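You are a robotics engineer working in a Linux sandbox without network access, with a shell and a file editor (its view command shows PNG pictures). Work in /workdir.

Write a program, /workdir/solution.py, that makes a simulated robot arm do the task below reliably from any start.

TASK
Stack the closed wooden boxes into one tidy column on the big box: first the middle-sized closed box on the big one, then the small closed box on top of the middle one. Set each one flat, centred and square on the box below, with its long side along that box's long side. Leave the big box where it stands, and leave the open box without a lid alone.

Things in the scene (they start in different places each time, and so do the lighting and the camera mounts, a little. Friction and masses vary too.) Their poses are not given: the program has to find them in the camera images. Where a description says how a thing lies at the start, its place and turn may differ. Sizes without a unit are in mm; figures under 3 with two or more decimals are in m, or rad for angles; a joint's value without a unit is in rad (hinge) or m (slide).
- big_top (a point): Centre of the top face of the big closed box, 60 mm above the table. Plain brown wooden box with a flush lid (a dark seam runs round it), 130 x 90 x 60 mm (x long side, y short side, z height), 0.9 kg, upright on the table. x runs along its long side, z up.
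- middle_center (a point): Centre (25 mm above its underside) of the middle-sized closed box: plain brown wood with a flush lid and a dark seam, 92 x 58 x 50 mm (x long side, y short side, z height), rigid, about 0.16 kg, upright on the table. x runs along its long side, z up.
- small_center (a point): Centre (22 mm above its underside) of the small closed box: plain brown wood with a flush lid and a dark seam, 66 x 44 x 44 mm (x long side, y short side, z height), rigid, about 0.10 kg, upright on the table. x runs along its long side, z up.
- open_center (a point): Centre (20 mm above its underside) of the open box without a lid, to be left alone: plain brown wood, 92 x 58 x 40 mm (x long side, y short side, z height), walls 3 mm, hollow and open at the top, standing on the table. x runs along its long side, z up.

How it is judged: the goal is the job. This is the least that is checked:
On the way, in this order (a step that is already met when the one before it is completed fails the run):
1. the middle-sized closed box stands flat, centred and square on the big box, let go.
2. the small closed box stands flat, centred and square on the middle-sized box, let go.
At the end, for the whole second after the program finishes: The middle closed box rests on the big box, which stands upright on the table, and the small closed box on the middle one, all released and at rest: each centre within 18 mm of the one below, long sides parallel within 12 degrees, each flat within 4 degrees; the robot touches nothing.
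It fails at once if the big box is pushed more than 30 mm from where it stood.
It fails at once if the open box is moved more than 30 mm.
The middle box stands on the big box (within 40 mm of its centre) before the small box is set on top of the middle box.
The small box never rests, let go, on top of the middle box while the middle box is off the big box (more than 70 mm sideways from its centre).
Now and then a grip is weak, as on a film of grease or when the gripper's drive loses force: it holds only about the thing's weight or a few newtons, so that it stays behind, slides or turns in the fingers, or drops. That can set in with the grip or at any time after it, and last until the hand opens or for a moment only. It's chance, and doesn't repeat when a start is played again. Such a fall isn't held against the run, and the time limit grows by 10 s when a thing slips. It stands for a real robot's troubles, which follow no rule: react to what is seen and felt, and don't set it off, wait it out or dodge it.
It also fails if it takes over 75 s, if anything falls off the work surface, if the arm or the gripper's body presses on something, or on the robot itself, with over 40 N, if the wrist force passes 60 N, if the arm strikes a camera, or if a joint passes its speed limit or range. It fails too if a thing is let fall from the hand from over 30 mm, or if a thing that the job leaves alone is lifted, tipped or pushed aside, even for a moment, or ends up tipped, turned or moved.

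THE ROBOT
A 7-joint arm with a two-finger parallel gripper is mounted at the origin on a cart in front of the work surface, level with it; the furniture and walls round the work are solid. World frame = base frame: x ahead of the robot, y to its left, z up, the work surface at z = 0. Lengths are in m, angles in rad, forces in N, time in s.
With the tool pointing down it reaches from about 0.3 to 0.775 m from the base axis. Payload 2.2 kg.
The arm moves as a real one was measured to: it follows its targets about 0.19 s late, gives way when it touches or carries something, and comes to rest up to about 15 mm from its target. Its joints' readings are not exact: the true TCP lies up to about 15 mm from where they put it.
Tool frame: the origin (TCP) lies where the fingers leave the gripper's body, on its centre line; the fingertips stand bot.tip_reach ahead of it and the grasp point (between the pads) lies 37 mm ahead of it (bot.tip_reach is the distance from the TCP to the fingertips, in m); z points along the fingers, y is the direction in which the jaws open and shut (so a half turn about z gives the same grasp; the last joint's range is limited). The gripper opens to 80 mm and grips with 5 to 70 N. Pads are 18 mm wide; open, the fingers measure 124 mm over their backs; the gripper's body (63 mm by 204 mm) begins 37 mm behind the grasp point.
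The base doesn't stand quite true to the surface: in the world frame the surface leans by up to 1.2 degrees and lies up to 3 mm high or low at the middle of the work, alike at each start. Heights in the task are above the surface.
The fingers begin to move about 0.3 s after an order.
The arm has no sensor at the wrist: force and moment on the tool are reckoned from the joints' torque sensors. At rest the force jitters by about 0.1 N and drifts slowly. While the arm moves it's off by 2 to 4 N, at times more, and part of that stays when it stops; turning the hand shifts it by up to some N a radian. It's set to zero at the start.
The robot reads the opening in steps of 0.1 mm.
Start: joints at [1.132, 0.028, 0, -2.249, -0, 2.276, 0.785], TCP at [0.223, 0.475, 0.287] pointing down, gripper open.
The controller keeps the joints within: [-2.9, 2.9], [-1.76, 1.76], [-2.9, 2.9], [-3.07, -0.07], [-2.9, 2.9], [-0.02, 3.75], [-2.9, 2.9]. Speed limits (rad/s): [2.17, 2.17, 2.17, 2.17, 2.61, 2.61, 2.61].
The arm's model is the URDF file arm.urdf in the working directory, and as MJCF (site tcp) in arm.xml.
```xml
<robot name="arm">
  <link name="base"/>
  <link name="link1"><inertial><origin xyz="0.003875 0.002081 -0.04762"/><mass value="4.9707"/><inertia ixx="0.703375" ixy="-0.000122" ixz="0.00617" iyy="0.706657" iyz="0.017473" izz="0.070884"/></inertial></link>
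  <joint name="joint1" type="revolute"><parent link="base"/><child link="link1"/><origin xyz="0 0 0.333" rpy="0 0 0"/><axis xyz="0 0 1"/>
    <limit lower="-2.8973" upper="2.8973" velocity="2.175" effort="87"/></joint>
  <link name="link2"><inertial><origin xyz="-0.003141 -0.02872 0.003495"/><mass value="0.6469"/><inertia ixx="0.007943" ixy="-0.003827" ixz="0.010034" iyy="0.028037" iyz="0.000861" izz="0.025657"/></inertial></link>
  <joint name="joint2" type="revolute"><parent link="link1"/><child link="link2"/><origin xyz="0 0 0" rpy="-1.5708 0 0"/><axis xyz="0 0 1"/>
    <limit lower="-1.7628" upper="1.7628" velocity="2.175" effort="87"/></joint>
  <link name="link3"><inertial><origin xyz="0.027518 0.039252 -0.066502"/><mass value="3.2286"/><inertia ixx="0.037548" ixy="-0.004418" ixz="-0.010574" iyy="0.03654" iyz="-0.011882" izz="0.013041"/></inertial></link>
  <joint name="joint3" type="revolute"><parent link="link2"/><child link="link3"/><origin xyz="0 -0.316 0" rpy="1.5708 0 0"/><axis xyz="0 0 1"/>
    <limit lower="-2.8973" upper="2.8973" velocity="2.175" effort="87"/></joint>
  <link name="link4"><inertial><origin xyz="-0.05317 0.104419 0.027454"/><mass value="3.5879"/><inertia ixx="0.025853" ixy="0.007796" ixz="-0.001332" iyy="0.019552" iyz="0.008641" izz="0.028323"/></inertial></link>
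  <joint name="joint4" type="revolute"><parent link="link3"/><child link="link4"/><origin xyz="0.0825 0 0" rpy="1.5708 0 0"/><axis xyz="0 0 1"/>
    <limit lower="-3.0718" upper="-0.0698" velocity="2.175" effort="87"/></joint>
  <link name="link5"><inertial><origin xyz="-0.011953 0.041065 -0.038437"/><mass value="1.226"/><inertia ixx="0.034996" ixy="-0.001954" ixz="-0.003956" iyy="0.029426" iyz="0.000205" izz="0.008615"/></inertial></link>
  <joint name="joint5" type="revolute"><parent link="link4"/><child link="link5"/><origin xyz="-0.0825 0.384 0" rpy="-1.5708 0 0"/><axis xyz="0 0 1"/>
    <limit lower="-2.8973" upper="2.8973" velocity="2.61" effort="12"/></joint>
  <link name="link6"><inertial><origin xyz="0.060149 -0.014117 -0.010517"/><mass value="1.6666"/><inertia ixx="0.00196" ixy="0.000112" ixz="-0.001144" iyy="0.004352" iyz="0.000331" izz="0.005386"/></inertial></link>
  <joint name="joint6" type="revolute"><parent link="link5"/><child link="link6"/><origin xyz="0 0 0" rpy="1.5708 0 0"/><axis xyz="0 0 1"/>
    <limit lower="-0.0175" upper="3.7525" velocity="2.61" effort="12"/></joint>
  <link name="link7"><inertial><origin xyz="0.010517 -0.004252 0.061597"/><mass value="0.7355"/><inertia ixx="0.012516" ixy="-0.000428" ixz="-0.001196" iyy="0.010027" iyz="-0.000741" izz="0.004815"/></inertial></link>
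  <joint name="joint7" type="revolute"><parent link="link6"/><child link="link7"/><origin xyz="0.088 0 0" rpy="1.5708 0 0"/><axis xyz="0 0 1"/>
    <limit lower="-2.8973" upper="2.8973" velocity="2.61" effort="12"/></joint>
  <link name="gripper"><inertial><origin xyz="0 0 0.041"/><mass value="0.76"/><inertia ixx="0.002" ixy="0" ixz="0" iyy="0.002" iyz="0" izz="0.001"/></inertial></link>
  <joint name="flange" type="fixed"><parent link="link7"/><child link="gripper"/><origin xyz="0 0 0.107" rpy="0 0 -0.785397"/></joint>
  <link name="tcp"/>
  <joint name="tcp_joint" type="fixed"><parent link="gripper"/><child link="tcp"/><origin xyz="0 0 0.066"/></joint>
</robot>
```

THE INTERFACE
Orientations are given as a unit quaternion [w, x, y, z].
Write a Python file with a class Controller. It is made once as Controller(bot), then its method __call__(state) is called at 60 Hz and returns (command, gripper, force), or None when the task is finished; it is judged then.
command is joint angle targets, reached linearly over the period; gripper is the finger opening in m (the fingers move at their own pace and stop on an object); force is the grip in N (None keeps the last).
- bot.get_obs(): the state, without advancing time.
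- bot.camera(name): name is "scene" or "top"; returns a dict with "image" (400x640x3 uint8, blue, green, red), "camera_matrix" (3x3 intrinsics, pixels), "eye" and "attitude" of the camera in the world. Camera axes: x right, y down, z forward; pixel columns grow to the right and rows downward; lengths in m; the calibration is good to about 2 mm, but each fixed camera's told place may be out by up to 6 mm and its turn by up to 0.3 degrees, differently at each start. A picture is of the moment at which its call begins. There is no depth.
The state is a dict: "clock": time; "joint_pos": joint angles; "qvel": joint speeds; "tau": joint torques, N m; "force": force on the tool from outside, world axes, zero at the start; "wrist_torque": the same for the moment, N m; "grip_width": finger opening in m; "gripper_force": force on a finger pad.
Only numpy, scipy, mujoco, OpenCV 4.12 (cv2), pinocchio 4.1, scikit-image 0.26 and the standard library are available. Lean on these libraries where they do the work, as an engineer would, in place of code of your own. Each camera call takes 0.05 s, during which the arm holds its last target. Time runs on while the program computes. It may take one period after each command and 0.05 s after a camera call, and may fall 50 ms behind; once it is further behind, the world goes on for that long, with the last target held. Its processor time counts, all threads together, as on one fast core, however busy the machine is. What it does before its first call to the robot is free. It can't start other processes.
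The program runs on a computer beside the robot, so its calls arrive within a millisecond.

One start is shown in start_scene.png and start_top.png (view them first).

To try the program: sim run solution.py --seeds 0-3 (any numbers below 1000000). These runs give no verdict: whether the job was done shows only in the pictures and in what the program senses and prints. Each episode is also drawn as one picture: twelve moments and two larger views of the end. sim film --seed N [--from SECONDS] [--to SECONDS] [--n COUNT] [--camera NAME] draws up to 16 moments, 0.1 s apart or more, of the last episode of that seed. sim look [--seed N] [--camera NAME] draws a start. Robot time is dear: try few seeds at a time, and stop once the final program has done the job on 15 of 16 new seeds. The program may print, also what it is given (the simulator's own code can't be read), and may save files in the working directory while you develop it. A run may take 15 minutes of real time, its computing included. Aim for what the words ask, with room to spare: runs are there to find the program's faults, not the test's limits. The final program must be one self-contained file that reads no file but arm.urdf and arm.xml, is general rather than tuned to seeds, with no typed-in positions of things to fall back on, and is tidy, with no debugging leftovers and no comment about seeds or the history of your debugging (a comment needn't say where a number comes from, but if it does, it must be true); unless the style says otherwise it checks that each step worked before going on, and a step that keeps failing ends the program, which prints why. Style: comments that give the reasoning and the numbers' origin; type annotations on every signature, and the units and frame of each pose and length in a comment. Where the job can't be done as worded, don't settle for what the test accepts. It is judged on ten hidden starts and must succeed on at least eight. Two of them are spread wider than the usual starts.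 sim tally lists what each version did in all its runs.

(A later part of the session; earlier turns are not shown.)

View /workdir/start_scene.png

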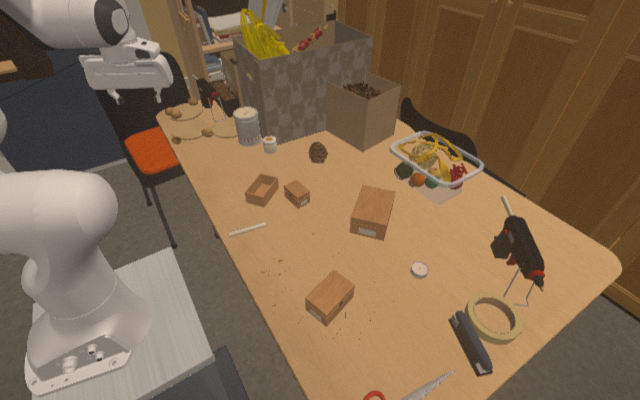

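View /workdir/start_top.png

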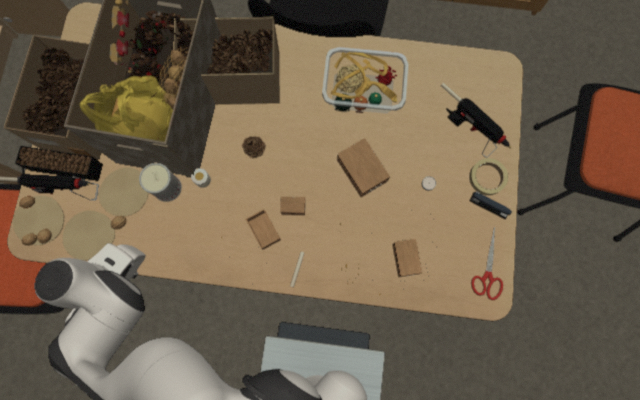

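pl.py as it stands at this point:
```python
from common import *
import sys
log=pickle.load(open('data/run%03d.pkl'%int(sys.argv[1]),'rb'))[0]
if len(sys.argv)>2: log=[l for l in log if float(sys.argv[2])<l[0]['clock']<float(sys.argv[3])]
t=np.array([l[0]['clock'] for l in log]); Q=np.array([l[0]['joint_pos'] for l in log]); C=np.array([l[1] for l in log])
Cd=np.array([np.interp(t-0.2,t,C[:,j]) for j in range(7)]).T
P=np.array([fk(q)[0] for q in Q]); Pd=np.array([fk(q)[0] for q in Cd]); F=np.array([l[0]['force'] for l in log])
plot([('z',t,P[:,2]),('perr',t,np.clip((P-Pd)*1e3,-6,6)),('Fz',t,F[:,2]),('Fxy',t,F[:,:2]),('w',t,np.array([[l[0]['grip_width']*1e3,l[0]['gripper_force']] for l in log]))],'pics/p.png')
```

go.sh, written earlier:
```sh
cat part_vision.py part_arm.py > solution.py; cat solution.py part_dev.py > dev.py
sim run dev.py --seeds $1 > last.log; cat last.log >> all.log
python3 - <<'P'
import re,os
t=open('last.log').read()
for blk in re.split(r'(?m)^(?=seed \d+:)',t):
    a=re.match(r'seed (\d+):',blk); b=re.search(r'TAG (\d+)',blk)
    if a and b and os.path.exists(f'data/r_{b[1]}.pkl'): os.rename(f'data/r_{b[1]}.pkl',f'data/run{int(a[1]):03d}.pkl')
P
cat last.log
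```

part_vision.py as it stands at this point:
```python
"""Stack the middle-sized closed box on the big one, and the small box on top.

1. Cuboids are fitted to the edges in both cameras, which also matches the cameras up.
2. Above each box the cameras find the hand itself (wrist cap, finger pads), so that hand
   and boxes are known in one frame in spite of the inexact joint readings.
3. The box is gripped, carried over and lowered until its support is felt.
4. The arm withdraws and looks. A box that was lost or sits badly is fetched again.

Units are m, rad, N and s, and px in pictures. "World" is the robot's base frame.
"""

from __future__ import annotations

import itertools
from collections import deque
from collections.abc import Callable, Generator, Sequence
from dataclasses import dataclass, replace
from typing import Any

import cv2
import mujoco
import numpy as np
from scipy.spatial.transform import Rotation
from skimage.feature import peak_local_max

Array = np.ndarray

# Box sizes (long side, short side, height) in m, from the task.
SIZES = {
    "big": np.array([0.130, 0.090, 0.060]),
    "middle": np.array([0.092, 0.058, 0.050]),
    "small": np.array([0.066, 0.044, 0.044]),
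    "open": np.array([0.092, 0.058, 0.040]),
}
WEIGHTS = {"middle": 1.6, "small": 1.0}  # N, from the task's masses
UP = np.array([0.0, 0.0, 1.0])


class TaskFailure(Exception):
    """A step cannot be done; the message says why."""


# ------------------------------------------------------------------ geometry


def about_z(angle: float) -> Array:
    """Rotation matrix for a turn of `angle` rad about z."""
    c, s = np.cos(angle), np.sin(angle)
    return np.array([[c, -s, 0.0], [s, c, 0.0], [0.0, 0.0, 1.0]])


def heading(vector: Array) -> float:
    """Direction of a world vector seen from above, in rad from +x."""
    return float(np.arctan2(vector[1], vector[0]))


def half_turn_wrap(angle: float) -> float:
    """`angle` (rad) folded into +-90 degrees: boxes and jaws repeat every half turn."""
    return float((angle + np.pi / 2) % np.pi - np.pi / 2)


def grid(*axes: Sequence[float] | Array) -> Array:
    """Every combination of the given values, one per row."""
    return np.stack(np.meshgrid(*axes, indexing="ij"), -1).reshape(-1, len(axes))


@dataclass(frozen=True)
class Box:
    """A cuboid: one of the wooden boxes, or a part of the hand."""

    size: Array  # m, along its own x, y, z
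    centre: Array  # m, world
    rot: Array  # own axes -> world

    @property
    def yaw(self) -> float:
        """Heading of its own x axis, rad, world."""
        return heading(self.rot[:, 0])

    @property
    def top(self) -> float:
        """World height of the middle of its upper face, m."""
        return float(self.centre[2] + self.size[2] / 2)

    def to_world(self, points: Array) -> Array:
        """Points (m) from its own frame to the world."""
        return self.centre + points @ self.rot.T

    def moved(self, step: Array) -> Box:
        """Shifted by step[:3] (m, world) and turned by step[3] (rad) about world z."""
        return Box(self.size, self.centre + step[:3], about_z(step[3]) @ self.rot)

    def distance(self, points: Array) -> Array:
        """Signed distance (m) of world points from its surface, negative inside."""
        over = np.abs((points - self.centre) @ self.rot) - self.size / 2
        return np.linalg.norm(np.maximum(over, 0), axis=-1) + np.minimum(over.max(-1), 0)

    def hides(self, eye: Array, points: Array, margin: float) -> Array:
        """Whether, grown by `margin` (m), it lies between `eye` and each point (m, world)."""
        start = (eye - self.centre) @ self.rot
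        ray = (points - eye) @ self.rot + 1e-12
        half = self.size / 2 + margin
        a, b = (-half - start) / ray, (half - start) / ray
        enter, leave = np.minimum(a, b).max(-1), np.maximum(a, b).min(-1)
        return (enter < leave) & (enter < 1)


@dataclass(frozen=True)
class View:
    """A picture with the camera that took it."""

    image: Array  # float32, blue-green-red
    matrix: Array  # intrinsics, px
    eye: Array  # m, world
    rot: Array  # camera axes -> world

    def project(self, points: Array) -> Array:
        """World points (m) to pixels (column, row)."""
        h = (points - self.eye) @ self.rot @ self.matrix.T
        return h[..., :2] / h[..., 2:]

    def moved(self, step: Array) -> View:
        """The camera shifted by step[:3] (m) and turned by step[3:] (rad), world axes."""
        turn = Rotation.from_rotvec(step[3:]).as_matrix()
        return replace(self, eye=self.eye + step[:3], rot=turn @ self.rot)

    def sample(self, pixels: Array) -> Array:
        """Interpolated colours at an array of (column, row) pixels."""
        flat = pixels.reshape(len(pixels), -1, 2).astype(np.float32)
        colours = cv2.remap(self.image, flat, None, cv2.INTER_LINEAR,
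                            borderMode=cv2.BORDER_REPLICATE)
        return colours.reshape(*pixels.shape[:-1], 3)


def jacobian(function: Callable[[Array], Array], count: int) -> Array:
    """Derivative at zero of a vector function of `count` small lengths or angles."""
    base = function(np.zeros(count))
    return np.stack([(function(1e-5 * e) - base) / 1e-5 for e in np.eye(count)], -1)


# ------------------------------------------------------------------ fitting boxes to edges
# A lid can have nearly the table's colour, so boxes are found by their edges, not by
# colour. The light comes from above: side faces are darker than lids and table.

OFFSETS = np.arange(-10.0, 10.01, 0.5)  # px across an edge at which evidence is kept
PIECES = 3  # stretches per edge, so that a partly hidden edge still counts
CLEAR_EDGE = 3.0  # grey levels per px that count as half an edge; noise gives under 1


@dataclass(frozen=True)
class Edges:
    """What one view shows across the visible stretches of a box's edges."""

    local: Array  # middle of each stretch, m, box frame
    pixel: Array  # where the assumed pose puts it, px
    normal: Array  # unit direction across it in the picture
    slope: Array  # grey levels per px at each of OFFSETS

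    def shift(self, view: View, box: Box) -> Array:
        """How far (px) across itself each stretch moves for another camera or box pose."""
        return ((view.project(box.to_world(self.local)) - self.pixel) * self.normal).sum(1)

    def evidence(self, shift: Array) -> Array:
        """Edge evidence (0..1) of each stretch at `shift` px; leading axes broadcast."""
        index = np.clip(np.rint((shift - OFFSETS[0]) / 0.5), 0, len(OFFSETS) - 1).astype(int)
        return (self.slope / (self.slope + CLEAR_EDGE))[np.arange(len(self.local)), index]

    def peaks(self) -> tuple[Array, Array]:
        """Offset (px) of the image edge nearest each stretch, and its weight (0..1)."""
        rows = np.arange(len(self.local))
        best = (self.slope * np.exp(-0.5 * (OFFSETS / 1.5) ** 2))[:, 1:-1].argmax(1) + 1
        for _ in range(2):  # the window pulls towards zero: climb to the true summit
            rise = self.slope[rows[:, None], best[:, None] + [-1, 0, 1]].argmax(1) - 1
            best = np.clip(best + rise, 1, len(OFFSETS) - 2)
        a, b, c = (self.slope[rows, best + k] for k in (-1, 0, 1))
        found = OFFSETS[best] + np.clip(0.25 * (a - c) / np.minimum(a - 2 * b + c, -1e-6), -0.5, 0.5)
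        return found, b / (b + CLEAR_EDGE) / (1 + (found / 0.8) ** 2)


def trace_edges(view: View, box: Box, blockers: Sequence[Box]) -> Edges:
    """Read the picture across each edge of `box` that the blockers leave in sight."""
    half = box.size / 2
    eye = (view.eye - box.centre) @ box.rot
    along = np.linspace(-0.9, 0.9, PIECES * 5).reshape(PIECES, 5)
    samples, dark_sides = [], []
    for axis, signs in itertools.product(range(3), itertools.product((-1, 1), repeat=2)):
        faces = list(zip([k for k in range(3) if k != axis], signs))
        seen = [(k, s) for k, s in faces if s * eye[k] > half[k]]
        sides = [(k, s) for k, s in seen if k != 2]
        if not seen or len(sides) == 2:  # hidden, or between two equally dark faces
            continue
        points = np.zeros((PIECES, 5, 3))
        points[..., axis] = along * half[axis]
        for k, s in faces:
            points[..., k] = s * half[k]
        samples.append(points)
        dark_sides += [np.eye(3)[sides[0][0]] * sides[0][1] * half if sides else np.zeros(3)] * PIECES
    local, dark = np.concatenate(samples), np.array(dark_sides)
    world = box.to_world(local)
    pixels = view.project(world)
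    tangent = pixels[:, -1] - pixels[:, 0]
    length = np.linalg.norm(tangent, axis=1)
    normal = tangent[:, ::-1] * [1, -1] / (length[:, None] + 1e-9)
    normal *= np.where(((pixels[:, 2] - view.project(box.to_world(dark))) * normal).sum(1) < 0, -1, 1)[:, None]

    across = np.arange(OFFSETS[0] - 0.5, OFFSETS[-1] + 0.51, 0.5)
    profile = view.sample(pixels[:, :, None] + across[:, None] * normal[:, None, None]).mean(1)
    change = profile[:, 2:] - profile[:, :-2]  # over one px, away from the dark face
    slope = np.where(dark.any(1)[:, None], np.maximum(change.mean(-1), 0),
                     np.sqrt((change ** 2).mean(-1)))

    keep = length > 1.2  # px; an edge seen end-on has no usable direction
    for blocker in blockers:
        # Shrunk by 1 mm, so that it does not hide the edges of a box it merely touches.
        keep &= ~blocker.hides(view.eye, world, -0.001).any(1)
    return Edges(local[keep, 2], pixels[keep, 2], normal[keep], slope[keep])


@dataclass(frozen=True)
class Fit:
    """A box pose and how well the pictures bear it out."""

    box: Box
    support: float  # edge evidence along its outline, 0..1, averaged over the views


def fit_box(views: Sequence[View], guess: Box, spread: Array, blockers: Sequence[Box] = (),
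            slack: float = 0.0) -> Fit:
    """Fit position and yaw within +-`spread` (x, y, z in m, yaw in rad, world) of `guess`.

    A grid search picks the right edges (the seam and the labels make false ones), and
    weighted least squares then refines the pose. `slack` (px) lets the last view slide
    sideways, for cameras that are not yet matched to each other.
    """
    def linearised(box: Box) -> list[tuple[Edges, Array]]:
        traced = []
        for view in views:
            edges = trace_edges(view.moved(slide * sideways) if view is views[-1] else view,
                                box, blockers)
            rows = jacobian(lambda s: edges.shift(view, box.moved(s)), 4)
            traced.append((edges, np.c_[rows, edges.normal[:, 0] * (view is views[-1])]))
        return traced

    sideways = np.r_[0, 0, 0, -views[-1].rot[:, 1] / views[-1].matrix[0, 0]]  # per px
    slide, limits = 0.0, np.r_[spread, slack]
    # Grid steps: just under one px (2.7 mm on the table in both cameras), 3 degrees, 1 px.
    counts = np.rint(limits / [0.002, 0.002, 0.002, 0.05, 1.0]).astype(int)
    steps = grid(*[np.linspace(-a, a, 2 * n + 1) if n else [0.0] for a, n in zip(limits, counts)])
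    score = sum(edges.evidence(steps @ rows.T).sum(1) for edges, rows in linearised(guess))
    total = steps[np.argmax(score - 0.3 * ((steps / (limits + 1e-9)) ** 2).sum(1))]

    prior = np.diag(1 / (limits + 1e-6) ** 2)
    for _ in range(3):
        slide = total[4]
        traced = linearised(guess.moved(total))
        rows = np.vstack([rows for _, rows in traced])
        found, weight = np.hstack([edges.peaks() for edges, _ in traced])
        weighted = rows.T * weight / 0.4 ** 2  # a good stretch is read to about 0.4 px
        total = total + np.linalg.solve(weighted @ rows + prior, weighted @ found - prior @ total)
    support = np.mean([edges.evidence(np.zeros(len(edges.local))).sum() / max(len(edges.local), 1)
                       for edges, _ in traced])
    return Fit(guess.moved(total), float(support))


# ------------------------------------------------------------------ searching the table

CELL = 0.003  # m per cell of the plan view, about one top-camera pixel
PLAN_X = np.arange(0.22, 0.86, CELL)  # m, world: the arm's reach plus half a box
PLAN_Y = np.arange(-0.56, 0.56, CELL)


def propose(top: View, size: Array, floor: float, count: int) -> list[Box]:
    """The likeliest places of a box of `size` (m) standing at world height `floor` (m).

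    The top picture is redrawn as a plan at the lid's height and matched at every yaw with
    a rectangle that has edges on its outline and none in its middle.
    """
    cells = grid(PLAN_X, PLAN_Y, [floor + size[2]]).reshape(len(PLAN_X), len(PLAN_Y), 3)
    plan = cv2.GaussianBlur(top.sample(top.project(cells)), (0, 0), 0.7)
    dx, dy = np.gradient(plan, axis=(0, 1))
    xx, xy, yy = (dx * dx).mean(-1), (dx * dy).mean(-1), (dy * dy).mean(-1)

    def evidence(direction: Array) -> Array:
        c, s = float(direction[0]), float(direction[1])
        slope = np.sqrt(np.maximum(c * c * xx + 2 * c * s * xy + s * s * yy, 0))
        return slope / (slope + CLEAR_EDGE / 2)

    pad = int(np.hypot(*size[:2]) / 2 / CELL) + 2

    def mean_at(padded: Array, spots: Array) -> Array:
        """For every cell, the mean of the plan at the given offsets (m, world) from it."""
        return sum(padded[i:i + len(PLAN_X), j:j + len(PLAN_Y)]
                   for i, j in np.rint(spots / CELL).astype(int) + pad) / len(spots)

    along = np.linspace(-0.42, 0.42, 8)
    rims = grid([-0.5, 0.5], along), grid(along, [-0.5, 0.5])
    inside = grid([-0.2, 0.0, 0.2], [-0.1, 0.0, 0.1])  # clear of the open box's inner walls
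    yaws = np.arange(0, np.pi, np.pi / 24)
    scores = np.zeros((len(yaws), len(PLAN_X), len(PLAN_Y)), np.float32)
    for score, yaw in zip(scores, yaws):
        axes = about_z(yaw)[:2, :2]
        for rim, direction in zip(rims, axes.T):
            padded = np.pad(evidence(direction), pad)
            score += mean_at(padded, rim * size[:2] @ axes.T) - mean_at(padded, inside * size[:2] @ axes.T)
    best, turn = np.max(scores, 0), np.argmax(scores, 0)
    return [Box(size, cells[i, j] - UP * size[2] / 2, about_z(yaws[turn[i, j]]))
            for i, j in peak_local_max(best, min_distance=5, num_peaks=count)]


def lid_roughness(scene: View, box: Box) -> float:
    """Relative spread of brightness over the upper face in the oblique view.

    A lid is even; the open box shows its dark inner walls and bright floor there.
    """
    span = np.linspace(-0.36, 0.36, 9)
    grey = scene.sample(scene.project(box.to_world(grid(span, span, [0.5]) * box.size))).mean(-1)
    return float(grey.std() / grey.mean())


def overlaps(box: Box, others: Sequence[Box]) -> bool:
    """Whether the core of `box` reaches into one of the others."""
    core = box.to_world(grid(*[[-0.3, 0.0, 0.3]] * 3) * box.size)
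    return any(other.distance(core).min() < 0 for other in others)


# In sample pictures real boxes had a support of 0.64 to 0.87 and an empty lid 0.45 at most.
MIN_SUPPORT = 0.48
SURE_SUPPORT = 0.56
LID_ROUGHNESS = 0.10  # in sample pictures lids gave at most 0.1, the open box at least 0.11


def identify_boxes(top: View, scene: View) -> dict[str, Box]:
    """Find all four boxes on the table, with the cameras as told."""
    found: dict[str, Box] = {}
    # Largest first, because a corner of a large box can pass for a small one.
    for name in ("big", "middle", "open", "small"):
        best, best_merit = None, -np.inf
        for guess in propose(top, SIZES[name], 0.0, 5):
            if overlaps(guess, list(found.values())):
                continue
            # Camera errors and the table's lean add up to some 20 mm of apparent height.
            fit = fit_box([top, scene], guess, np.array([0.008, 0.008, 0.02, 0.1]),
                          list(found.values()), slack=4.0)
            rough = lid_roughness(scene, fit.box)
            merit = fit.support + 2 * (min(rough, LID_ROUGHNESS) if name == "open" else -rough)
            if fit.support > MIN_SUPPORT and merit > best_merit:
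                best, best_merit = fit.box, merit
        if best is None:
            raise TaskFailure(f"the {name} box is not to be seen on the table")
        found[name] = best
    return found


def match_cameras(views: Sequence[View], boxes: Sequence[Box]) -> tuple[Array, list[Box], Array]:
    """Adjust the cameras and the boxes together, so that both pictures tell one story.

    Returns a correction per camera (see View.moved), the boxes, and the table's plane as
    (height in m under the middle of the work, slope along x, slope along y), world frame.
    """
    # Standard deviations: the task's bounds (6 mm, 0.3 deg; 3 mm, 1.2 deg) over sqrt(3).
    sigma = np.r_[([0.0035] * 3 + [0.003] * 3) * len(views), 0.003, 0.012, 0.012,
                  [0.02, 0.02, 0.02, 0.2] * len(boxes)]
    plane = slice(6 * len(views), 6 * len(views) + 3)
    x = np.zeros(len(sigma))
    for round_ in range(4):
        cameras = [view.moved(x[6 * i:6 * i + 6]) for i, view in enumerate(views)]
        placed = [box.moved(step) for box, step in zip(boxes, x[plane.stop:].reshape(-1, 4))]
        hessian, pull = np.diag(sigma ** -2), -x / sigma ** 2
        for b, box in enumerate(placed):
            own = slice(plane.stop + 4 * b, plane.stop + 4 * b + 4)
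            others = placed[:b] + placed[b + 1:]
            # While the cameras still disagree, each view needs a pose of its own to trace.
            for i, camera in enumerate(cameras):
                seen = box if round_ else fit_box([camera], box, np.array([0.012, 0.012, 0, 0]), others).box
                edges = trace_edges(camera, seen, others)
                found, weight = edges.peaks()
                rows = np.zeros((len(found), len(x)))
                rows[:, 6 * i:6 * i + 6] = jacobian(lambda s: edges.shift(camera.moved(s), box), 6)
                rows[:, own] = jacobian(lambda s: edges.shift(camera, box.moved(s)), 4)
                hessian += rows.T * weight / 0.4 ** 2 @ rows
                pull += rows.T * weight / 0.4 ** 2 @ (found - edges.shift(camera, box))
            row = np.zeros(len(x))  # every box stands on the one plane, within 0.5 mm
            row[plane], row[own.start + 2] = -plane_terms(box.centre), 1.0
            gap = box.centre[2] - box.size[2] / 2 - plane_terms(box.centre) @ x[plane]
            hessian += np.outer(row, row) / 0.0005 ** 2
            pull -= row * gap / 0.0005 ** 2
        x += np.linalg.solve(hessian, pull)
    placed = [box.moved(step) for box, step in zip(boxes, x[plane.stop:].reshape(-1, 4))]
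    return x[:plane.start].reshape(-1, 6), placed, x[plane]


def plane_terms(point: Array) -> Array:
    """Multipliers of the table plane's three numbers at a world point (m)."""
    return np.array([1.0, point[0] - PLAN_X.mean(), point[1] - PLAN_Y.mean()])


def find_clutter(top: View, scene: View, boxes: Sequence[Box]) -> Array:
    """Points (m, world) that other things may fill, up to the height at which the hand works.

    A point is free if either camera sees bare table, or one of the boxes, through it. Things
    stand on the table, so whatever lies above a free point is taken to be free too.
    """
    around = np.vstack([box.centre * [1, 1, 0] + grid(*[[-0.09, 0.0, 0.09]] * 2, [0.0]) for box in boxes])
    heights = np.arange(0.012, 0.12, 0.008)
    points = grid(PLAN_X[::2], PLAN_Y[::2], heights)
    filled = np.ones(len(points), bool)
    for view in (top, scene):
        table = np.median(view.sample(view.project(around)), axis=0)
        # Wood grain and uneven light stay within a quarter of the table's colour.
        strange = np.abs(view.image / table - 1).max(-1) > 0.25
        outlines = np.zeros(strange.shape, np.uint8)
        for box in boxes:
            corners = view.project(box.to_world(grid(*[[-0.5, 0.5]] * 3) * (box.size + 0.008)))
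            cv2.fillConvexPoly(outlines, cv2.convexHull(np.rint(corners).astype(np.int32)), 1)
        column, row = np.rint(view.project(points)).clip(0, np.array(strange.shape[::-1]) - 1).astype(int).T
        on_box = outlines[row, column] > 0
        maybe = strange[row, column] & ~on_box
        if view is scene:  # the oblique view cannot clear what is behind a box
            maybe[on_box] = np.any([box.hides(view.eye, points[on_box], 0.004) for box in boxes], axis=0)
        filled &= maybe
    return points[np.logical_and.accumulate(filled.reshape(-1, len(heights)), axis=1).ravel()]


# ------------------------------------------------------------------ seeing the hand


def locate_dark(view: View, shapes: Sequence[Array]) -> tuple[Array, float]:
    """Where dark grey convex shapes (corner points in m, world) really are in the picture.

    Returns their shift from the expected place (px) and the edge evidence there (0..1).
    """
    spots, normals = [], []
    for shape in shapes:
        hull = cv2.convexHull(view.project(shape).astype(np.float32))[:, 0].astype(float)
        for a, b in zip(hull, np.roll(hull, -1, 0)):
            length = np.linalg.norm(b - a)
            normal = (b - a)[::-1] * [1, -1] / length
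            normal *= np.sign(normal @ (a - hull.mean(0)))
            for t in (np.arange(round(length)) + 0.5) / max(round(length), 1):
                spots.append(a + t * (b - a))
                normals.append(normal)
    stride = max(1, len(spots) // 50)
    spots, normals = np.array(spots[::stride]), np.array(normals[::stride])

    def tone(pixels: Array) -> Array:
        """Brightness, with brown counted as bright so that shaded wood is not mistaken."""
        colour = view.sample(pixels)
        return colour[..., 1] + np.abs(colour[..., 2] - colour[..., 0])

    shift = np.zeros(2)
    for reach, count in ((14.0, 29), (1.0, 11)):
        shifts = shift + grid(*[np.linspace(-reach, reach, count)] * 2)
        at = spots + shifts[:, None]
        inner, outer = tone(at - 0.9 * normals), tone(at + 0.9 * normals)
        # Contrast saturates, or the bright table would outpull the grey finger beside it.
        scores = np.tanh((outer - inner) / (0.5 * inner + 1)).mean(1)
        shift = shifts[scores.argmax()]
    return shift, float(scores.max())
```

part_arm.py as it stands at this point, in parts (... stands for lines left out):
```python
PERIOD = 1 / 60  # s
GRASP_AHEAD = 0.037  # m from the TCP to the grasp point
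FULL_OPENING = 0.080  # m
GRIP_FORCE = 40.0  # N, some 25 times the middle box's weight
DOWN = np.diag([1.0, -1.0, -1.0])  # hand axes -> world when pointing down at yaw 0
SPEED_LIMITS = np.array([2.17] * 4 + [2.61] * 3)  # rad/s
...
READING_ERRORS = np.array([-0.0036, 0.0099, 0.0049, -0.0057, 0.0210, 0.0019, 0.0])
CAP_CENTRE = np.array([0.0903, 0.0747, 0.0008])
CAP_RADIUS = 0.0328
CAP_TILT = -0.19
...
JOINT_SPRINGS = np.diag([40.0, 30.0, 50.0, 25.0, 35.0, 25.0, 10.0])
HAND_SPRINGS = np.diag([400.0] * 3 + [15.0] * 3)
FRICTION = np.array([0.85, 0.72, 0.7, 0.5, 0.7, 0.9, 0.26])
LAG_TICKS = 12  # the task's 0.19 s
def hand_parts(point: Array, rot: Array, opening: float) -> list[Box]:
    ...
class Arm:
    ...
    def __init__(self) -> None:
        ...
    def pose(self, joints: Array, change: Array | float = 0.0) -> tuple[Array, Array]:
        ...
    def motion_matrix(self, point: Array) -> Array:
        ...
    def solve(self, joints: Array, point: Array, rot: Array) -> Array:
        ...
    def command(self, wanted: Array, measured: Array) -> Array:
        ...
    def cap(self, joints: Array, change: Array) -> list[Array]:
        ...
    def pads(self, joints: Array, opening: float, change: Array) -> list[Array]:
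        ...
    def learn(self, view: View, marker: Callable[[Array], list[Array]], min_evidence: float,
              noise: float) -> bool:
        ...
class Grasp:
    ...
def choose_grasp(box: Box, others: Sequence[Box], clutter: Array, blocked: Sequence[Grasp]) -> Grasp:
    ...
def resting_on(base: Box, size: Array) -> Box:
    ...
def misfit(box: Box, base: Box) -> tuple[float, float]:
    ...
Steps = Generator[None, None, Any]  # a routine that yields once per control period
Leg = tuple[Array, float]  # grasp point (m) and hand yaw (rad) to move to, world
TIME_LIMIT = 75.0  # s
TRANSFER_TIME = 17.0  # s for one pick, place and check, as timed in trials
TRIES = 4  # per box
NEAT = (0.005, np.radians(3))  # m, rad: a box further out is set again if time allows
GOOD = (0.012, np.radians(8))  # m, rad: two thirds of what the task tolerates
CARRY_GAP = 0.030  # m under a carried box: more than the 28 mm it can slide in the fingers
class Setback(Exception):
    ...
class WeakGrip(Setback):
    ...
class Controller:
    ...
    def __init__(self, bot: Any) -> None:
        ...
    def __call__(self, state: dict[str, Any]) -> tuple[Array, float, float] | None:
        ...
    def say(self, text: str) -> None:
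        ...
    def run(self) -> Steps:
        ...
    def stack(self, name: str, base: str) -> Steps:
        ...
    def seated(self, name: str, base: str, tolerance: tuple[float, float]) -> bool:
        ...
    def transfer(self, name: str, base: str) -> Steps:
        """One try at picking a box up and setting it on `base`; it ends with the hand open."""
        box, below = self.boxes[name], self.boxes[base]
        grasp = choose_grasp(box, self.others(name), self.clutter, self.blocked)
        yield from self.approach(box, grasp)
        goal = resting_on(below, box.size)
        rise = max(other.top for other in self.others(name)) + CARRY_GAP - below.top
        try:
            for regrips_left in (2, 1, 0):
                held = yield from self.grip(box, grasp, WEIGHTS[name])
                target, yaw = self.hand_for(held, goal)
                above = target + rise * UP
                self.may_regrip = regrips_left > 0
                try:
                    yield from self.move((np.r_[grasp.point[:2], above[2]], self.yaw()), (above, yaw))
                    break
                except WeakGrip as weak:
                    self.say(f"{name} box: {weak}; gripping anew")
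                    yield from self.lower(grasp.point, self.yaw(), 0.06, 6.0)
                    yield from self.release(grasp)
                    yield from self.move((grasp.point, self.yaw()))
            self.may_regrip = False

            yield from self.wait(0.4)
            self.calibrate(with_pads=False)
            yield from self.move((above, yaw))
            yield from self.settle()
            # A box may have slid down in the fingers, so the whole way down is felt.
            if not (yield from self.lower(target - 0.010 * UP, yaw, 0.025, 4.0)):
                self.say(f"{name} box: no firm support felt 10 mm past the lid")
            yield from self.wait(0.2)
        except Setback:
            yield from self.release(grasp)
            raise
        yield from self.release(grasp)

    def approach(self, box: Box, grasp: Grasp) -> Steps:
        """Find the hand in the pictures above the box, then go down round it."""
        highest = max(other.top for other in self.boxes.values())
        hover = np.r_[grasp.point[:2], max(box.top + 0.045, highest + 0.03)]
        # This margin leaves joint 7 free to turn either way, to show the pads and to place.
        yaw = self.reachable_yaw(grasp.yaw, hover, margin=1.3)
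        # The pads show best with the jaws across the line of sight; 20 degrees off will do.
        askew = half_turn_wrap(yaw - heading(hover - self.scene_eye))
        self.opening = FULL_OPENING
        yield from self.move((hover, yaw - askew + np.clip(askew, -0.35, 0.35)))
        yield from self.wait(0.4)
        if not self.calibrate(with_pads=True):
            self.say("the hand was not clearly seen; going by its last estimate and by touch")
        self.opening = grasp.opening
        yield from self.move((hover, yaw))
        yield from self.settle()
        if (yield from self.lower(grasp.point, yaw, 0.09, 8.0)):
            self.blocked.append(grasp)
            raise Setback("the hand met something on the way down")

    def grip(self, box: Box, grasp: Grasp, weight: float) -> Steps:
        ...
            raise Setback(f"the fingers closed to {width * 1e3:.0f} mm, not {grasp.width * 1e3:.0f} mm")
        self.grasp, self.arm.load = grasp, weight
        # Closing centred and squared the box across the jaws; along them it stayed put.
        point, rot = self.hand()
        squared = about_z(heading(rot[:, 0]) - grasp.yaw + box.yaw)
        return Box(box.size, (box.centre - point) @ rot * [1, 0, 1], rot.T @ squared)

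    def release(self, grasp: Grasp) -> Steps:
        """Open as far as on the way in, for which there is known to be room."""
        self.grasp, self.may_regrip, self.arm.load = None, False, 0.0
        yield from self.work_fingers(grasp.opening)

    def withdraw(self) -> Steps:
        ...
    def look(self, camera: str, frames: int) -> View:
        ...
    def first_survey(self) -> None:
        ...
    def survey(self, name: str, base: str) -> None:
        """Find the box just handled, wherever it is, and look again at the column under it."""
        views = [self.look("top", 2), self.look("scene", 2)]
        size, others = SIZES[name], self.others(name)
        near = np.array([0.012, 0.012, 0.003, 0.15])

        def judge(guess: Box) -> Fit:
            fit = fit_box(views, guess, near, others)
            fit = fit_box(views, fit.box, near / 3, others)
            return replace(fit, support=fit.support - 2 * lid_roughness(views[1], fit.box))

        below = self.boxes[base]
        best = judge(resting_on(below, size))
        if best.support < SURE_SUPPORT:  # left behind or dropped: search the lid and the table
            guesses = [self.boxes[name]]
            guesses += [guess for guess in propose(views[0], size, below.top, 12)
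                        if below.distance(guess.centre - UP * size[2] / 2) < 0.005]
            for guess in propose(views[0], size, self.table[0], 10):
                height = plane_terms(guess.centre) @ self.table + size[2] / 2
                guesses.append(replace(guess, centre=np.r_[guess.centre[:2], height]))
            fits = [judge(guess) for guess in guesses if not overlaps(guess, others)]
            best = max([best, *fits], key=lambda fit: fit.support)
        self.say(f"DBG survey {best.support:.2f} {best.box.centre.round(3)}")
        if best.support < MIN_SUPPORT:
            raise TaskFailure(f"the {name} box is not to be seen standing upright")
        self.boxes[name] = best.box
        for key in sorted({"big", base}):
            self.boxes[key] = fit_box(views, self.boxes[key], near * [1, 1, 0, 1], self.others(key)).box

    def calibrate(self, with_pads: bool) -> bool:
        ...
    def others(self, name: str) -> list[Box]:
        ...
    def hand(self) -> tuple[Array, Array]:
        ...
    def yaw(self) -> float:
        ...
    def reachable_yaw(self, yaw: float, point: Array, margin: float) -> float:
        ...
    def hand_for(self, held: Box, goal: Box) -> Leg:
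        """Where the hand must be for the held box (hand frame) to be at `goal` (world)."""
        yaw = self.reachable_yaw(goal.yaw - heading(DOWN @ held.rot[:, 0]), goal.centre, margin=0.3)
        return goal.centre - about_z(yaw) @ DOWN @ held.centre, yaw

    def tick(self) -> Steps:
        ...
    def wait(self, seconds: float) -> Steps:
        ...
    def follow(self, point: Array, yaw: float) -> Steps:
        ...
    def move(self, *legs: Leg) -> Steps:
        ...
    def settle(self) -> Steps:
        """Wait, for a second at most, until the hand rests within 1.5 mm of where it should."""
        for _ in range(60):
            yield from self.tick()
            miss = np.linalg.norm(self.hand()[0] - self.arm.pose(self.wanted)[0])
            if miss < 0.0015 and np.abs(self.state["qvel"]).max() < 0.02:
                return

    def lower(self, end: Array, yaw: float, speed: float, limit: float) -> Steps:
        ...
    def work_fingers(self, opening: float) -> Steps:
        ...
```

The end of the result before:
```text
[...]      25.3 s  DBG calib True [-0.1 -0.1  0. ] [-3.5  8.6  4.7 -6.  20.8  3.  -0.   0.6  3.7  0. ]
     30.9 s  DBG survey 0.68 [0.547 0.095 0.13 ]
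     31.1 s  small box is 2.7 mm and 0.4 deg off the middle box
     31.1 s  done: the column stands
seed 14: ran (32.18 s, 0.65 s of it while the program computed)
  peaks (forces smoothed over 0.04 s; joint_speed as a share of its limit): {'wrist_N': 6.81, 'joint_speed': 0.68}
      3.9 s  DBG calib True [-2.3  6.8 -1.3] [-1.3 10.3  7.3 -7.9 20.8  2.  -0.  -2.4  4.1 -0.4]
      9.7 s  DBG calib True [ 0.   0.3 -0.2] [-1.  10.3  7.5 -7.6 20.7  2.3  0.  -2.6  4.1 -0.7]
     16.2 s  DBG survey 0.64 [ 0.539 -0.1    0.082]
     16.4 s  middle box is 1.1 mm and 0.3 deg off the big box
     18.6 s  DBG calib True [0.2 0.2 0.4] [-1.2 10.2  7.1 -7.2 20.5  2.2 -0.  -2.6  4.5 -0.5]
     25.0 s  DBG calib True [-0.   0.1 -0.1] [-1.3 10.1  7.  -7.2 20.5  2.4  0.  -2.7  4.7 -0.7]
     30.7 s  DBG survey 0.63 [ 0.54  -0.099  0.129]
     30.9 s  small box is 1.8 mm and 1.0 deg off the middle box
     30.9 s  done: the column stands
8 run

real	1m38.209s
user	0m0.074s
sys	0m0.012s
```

```bash
cd /workdir; python3 pl.py 4 19 37; ls -t pics | head -12
```

View /workdir/pics/p.png

```text
p.png
film_53_14.png
film_53_13.png
film_53_12.png
film_53_11.png
film_53_10.png
film_53_9.png
film_53_5.png
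film_53_4.png
z.png
film_45_1.png
film_44_9.png
```

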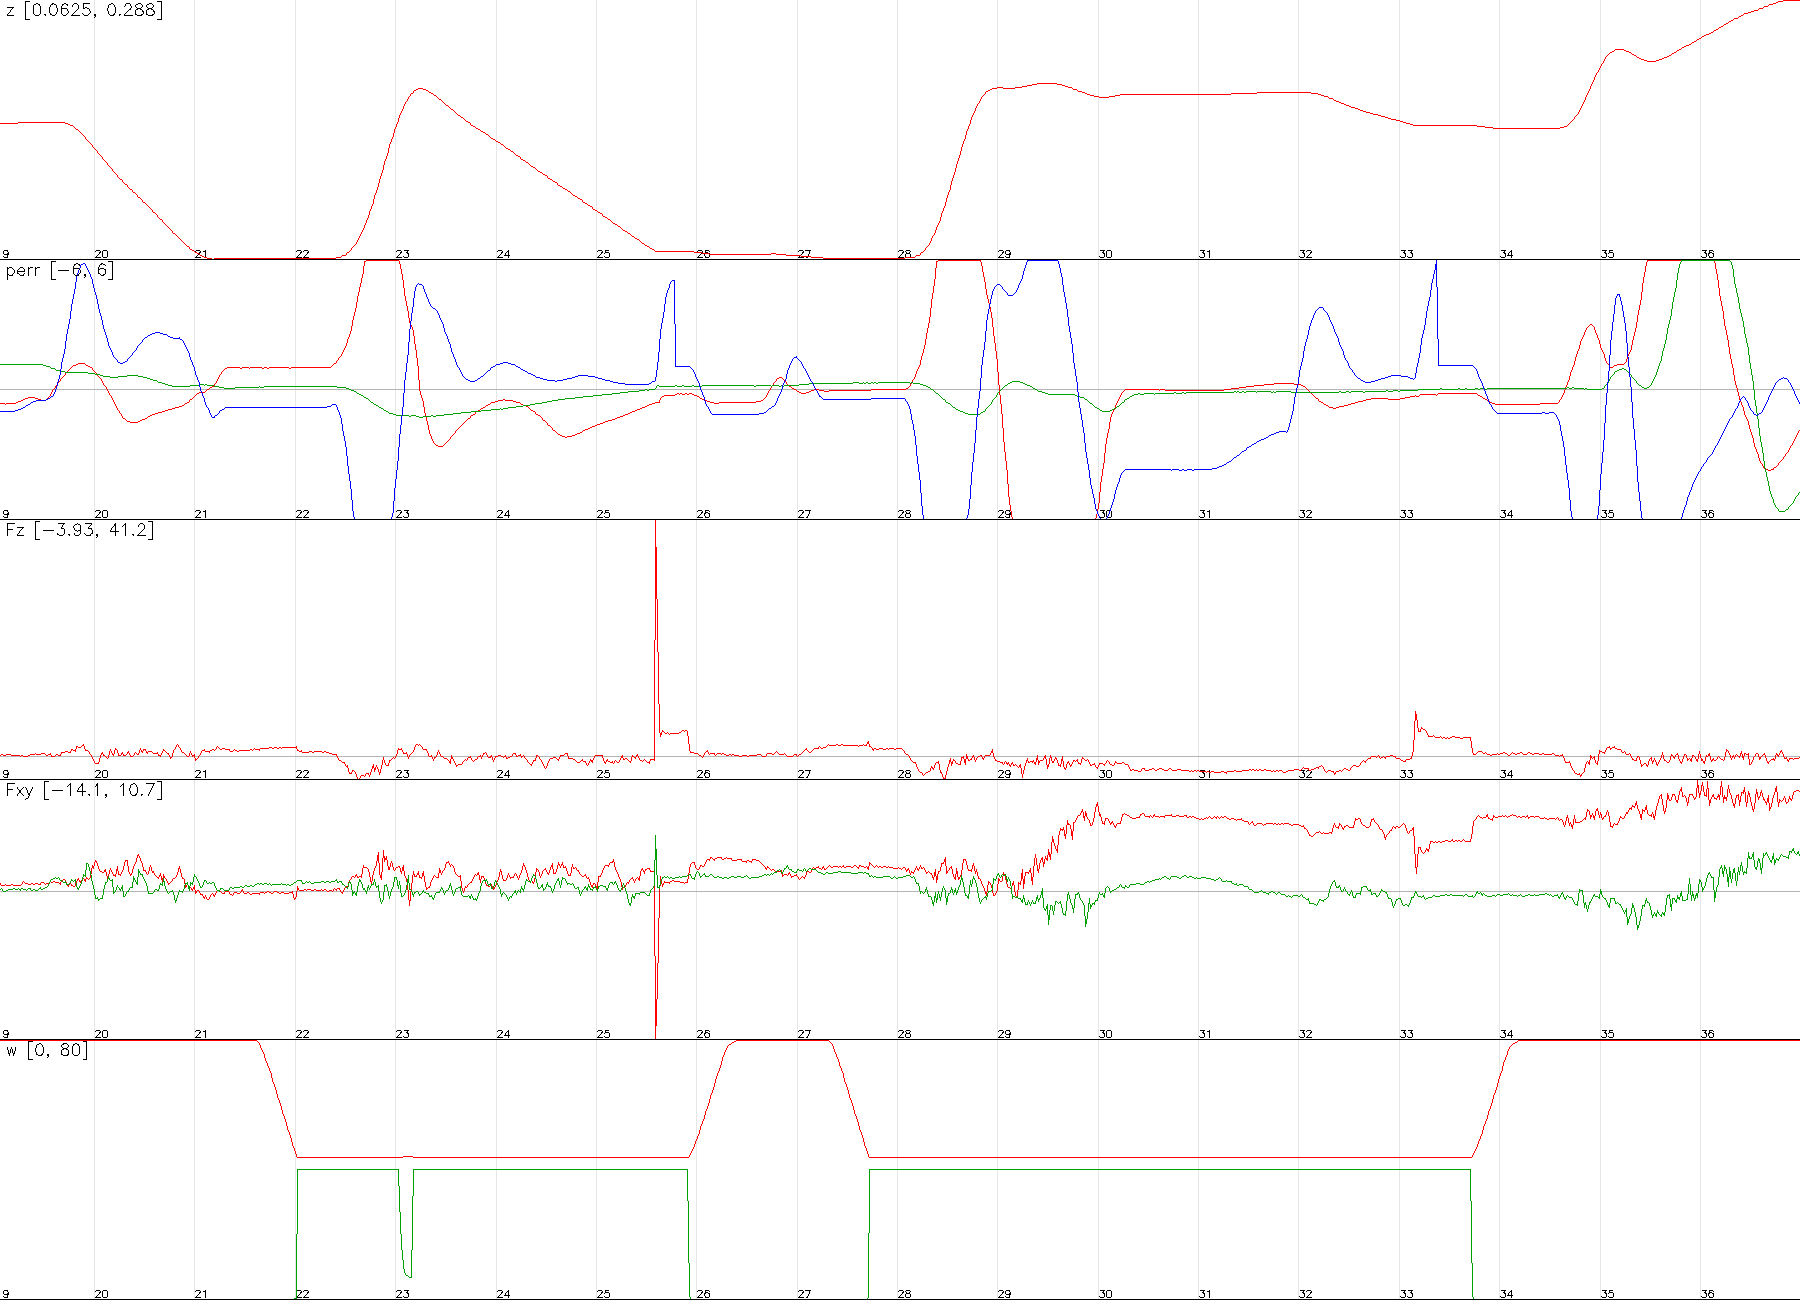

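```bash
cd /workdir; python3 - <<'E'
def R(a,b):
    global s
    assert s.count(a)==1,(s.count(a),a); s=s.replace(a,b)
def between(a,b,new):
    global s
    assert s.count(a)==1,a
    i=s.index(a); j=s.index(b,i); s=s[:i]+new+s[j:]
s=open('part_vision.py').read()
between("    support = np.mean([edges","\n\n# ---",'''    evidence = np.hstack([edges.evidence(np.zeros(len(edges.local))) for edges, _ in traced])
    return Fit(guess.moved(total), float(evidence.sum() / max(len(evidence), 1)))
''')
R("# edge evidence along its outline, 0..1, averaged over the views","# mean edge evidence along its visible edges, 0..1")
R("def lid_roughness(scene: View, box: Box)","def lid_roughness(scene: View, box: Box, blockers: Sequence[Box])")
between("    grey = scene.sample(","\n\ndef overlaps",'''    points = box.to_world(grid(span, span, [0.5]) * box.size)
    for blocker in blockers:
        points = points[~blocker.hides(scene.eye, points, 0.002)]
    if len(points) < 9:
        return 0.0
    grey = scene.sample(scene.project(points)).mean(-1)
    return float(grey.std() / grey.mean())
''')
R("lid_roughness(scene, fit.box)","lid_roughness(scene, fit.box, list(found.values()))")
open('part_vision.py','w').write(s)
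s=open('part_arm.py').read()
R("lid_roughness(views[1], fit.box)","lid_roughness(views[1], fit.box, others)")
R('''                    yield from self.lower(grasp.point, self.yaw(), 0.06, 6.0)
''','''                    yield from self.set_down(grasp.point, self.yaw())
''')
between('''            yield from self.move((above, yaw))
''',"        except Setback:\n            yield from self.rel",'''            yield from self.set_down(target, yaw)
''')
R('''    def release(self''','''    def set_down(self, target: Array, yaw: float) -> Steps:
        """Lower the box until it is borne; expected with the hand at `target` (m, world)."""
        height = np.clip(self.arm.pose(self.wanted)[0][2] - target[2], 0.0, CARRY_GAP)
        yield from self.move((target + height * UP, yaw))
        yield from self.settle()
        # The box may have slid down in the fingers, so the whole gap is crossed by feel. A
        # touch well above the target is believed only if a second push gets no further.
        for _ in range(3):
            before = self.hand()[0][2]
            if not (yield from self.lower(target - 0.010 * UP, yaw, 0.025, 4.0)):
                self.say("no firm support felt: the box is sliding up between the fingers")
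                return
            yield from self.wait(0.2)
            after = self.hand()[0][2]
            if after < target[2] + 0.005 or before - after < 0.001:
                return

    def release(self''')
between("        # This margin leaves joint 7","        yield from self.wait(0.4)\n        if not self.calibrate",'''        # The pads show best with the jaws across the line of sight; 20 degrees off will do.
        sight = heading(hover - self.scene_eye)
        show = sight + np.clip(half_turn_wrap(grasp.yaw - sight), -0.35, 0.35)
        self.opening = FULL_OPENING
        # The wide margin centres joint 7, leaving it free to turn either way from here.
        yield from self.move((hover, self.reachable_yaw(show, hover, margin=1.3)))
''')
R('''        yield from self.move((hover, yaw))
        yield from self.settle()
        if (yield from self.lower(grasp.point, yaw, 0.09, 8.0)):''','''        yaw = self.reachable_yaw(grasp.yaw, hover, margin=0.4)
        yield from self.move((hover, yaw))
        yield from self.settle()
        # At 60 mm/s a measured knock on the table gave 19 N, half of what is allowed.
        if (yield from self.lower(grasp.point, yaw, 0.06, 8.0)):''')
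R("goal.centre, margin=0.3)","goal.centre, margin=0.4)")
R('until the hand rests within 1.5 mm of where it should."""','until the hand rests within 1.5 mm sideways of its aim."""')
R("miss = np.linalg.norm(self.hand()[0] - self.arm.pose(self.wanted)[0])","miss = np.linalg.norm((self.hand()[0] - self.arm.pose(self.wanted)[0])[:2])")
R('''        for _ in range(60):
            yield from self.tick()
            miss''','''        yield from self.wait(LAG_TICKS * PERIOD)
        for _ in range(48):
            yield from self.tick()
            miss''')
R('''            for guess in propose(views[0], size, self.table[0], 10):
                height = plane_terms(guess.centre) @ self.table + size[2] / 2
                guesses.append(replace(guess, centre=np.r_[guess.centre[:2], height]))
''','''            route = np.linspace(self.boxes[name].centre, below.centre, 12)
            for guess in propose(views[0], size, self.table[0], 15):
                height = plane_terms(guess.centre) @ self.table + size[2] / 2
                if np.linalg.norm((route - guess.centre)[:, :2], axis=1).min() < 0.18:
                    guesses.append(replace(guess, centre=np.r_[guess.centre[:2], height]))
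''')
R("search the lid and the table","search the lid and along the way")
open('part_arm.py','w').write(s)
E
cp part_dev.py part_dev0.py; cat >> part_dev.py <<'E'

_Rec = Controller
class Controller(_Rec):
    """Faults on purpose: first try of each box is put in the wrong place; one grip reads weak."""
    def transfer(s, name, base):
        s.n = getattr(s, 'n', {}); s.n[name] = s.n.get(name, 0) + 1; s.cur = name
        yield from super().transfer(name, base)
    def hand_for(s, held, goal):
        mode = int(s.boxes['open'].centre[1] > 0)
        if s.n[s.cur] == 1:
            if (s.cur == 'middle') == bool(mode):
                goal = goal.moved(np.array([0.012, -0.010, 0, 0.4]))
            else:
                b = s.boxes[s.cur]; d = s.boxes['big'].centre - b.centre; d[2] = 0
                goal = b.moved(np.r_[d * (1 - 0.135 / np.linalg.norm(d)), 0.5])
        return super().hand_for(held, goal)
    def move(s, *legs):
        if len(legs) == 2 and s.grasp is not None and legs[0][0][2] < s.grasp.point[2] + 0.08 and s.boxes[s.cur].centre[2] < .04:
            legs = [(np.r_[p[:2], s.grasp.point[2] + 0.08], y) for p, y in legs]
        yield from super().move(*legs)
    def __call__(s, st):
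        if s.grasp is not None and not hasattr(s, 'faked'):
            s.faked = 1; st = dict(st, gripper_force=10.0)
        return super().__call__(st)
E
time bash go.sh 3,7,15,18 | grep -v -e printed -e TAG -e 'box at x' -e 'calib True'; cp part_dev.py part_dev_fault.py; cp part_dev0.py part_dev.py
```

```text
seed 3: ran (67.93 s, 1.37 s of it while the program computed)
  peaks (forces smoothed over 0.04 s; joint_speed as a share of its limit): {'wrist_N': 7.16, 'joint_speed': 0.74}
      7.2 s  middle box: the grip fell to 10 N; gripping anew
     18.7 s  DBG survey 0.77 [ 0.686 -0.001  0.083]
     18.9 s  middle box is 14.9 mm and 22.8 deg off the big box
     33.3 s  DBG survey 0.73 [0.673 0.008 0.082]
     33.5 s  middle box is 1.3 mm and 0.9 deg off the big box
     50.5 s  DBG survey 0.82 [ 0.568 -0.076  0.019]
     50.8 s  small box is 135.1 mm and 52.3 deg off the middle box
     66.3 s  DBG survey 0.77 [0.674 0.008 0.129]
     66.5 s  small box is 1.3 mm and 0.9 deg off the middle box
     66.5 s  done: the column stands
seed 7: ran (70.12 s, 1.45 s of it while the program computed)
  peaks (forces smoothed over 0.04 s; joint_speed as a share of its limit): {'wrist_N': 6.94, 'joint_speed': 0.67}
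      7.5 s  middle box: the grip fell to 10 N; gripping anew
     18.7 s  DBG survey 0.77 [0.658 0.057 0.082]
     18.9 s  middle box is 15.9 mm and 23.2 deg off the big box
     32.4 s  DBG survey 0.72 [0.644 0.068 0.081]
     32.6 s  middle box is 1.6 mm and 0.2 deg off the big box
     39.9 s  small box: the grip fell to 22 N; gripping anew
     41.0 s  no firm support felt: the box is sliding up between the fingers
     52.9 s  DBG survey 0.81 [ 0.584 -0.052  0.018]
     53.3 s  small box is 134.8 mm and 67.2 deg off the middle box
     68.6 s  DBG survey 0.72 [0.645 0.07  0.129]
     68.8 s  small box is 2.2 mm and 0.4 deg off the middle box
     68.8 s  done: the column stands
seed 15: ran (62.58 s, 1.67 s of it while the program computed)
  peaks (forces smoothed over 0.04 s; joint_speed as a share of its limit): {'wrist_N': 7.25, 'joint_speed': 0.57}
      7.7 s  middle box: the grip fell to 10 N; gripping anew
     19.1 s  DBG survey 0.76 [0.625 0.071 0.081]
     19.3 s  middle box is 15.7 mm and 22.7 deg off the big box
     32.4 s  DBG survey 0.73 [0.611 0.081 0.081]
     32.7 s  middle box is 2.0 mm and 0.2 deg off the big box
     46.5 s  DBG survey 0.83 [0.529 0.186 0.017]
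     46.8 s  small box is 133.8 mm and 44.6 deg off the middle box
     61.0 s  DBG survey 0.75 [0.613 0.081 0.128]
     61.2 s  small box is 1.7 mm and 0.0 deg off the middle box
     61.2 s  done: the column stands
seed 18: ran (64.87 s, 1.77 s of it while the program computed)
  peaks (forces smoothed over 0.04 s; joint_speed as a share of its limit): {'wrist_N': 6.85, 'joint_speed': 0.69}
      8.3 s  middle box: the grip fell to 10 N; gripping anew
     19.5 s  DBG survey 0.75 [ 0.57  -0.044  0.02 ]
     19.9 s  middle box is 133.7 mm and 32.5 deg off the big box
     34.0 s  DBG survey 0.76 [0.661 0.055 0.081]
     34.2 s  middle box is 0.3 mm and 0.4 deg off the big box
     48.7 s  DBG survey 0.78 [0.673 0.046 0.128]
     48.9 s  small box is 15.0 mm and 23.3 deg off the middle box
     63.3 s  DBG survey 0.76 [0.661 0.056 0.128]
     63.5 s  small box is 1.6 mm and 0.0 deg off the middle box
     63.5 s  done: the column stands
seed 3 drawn, picture: /workdir/pics/film_57_3.png
seed 7 drawn, picture: /workdir/pics/film_57_7.png
seed 15 drawn, picture: /workdir/pics/film_57_15.png
seed 18 drawn, picture: /workdir/pics/film_57_18.png
4 run

real	3m9.784s
user	0m0.105s
sys	0m0.055s
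```

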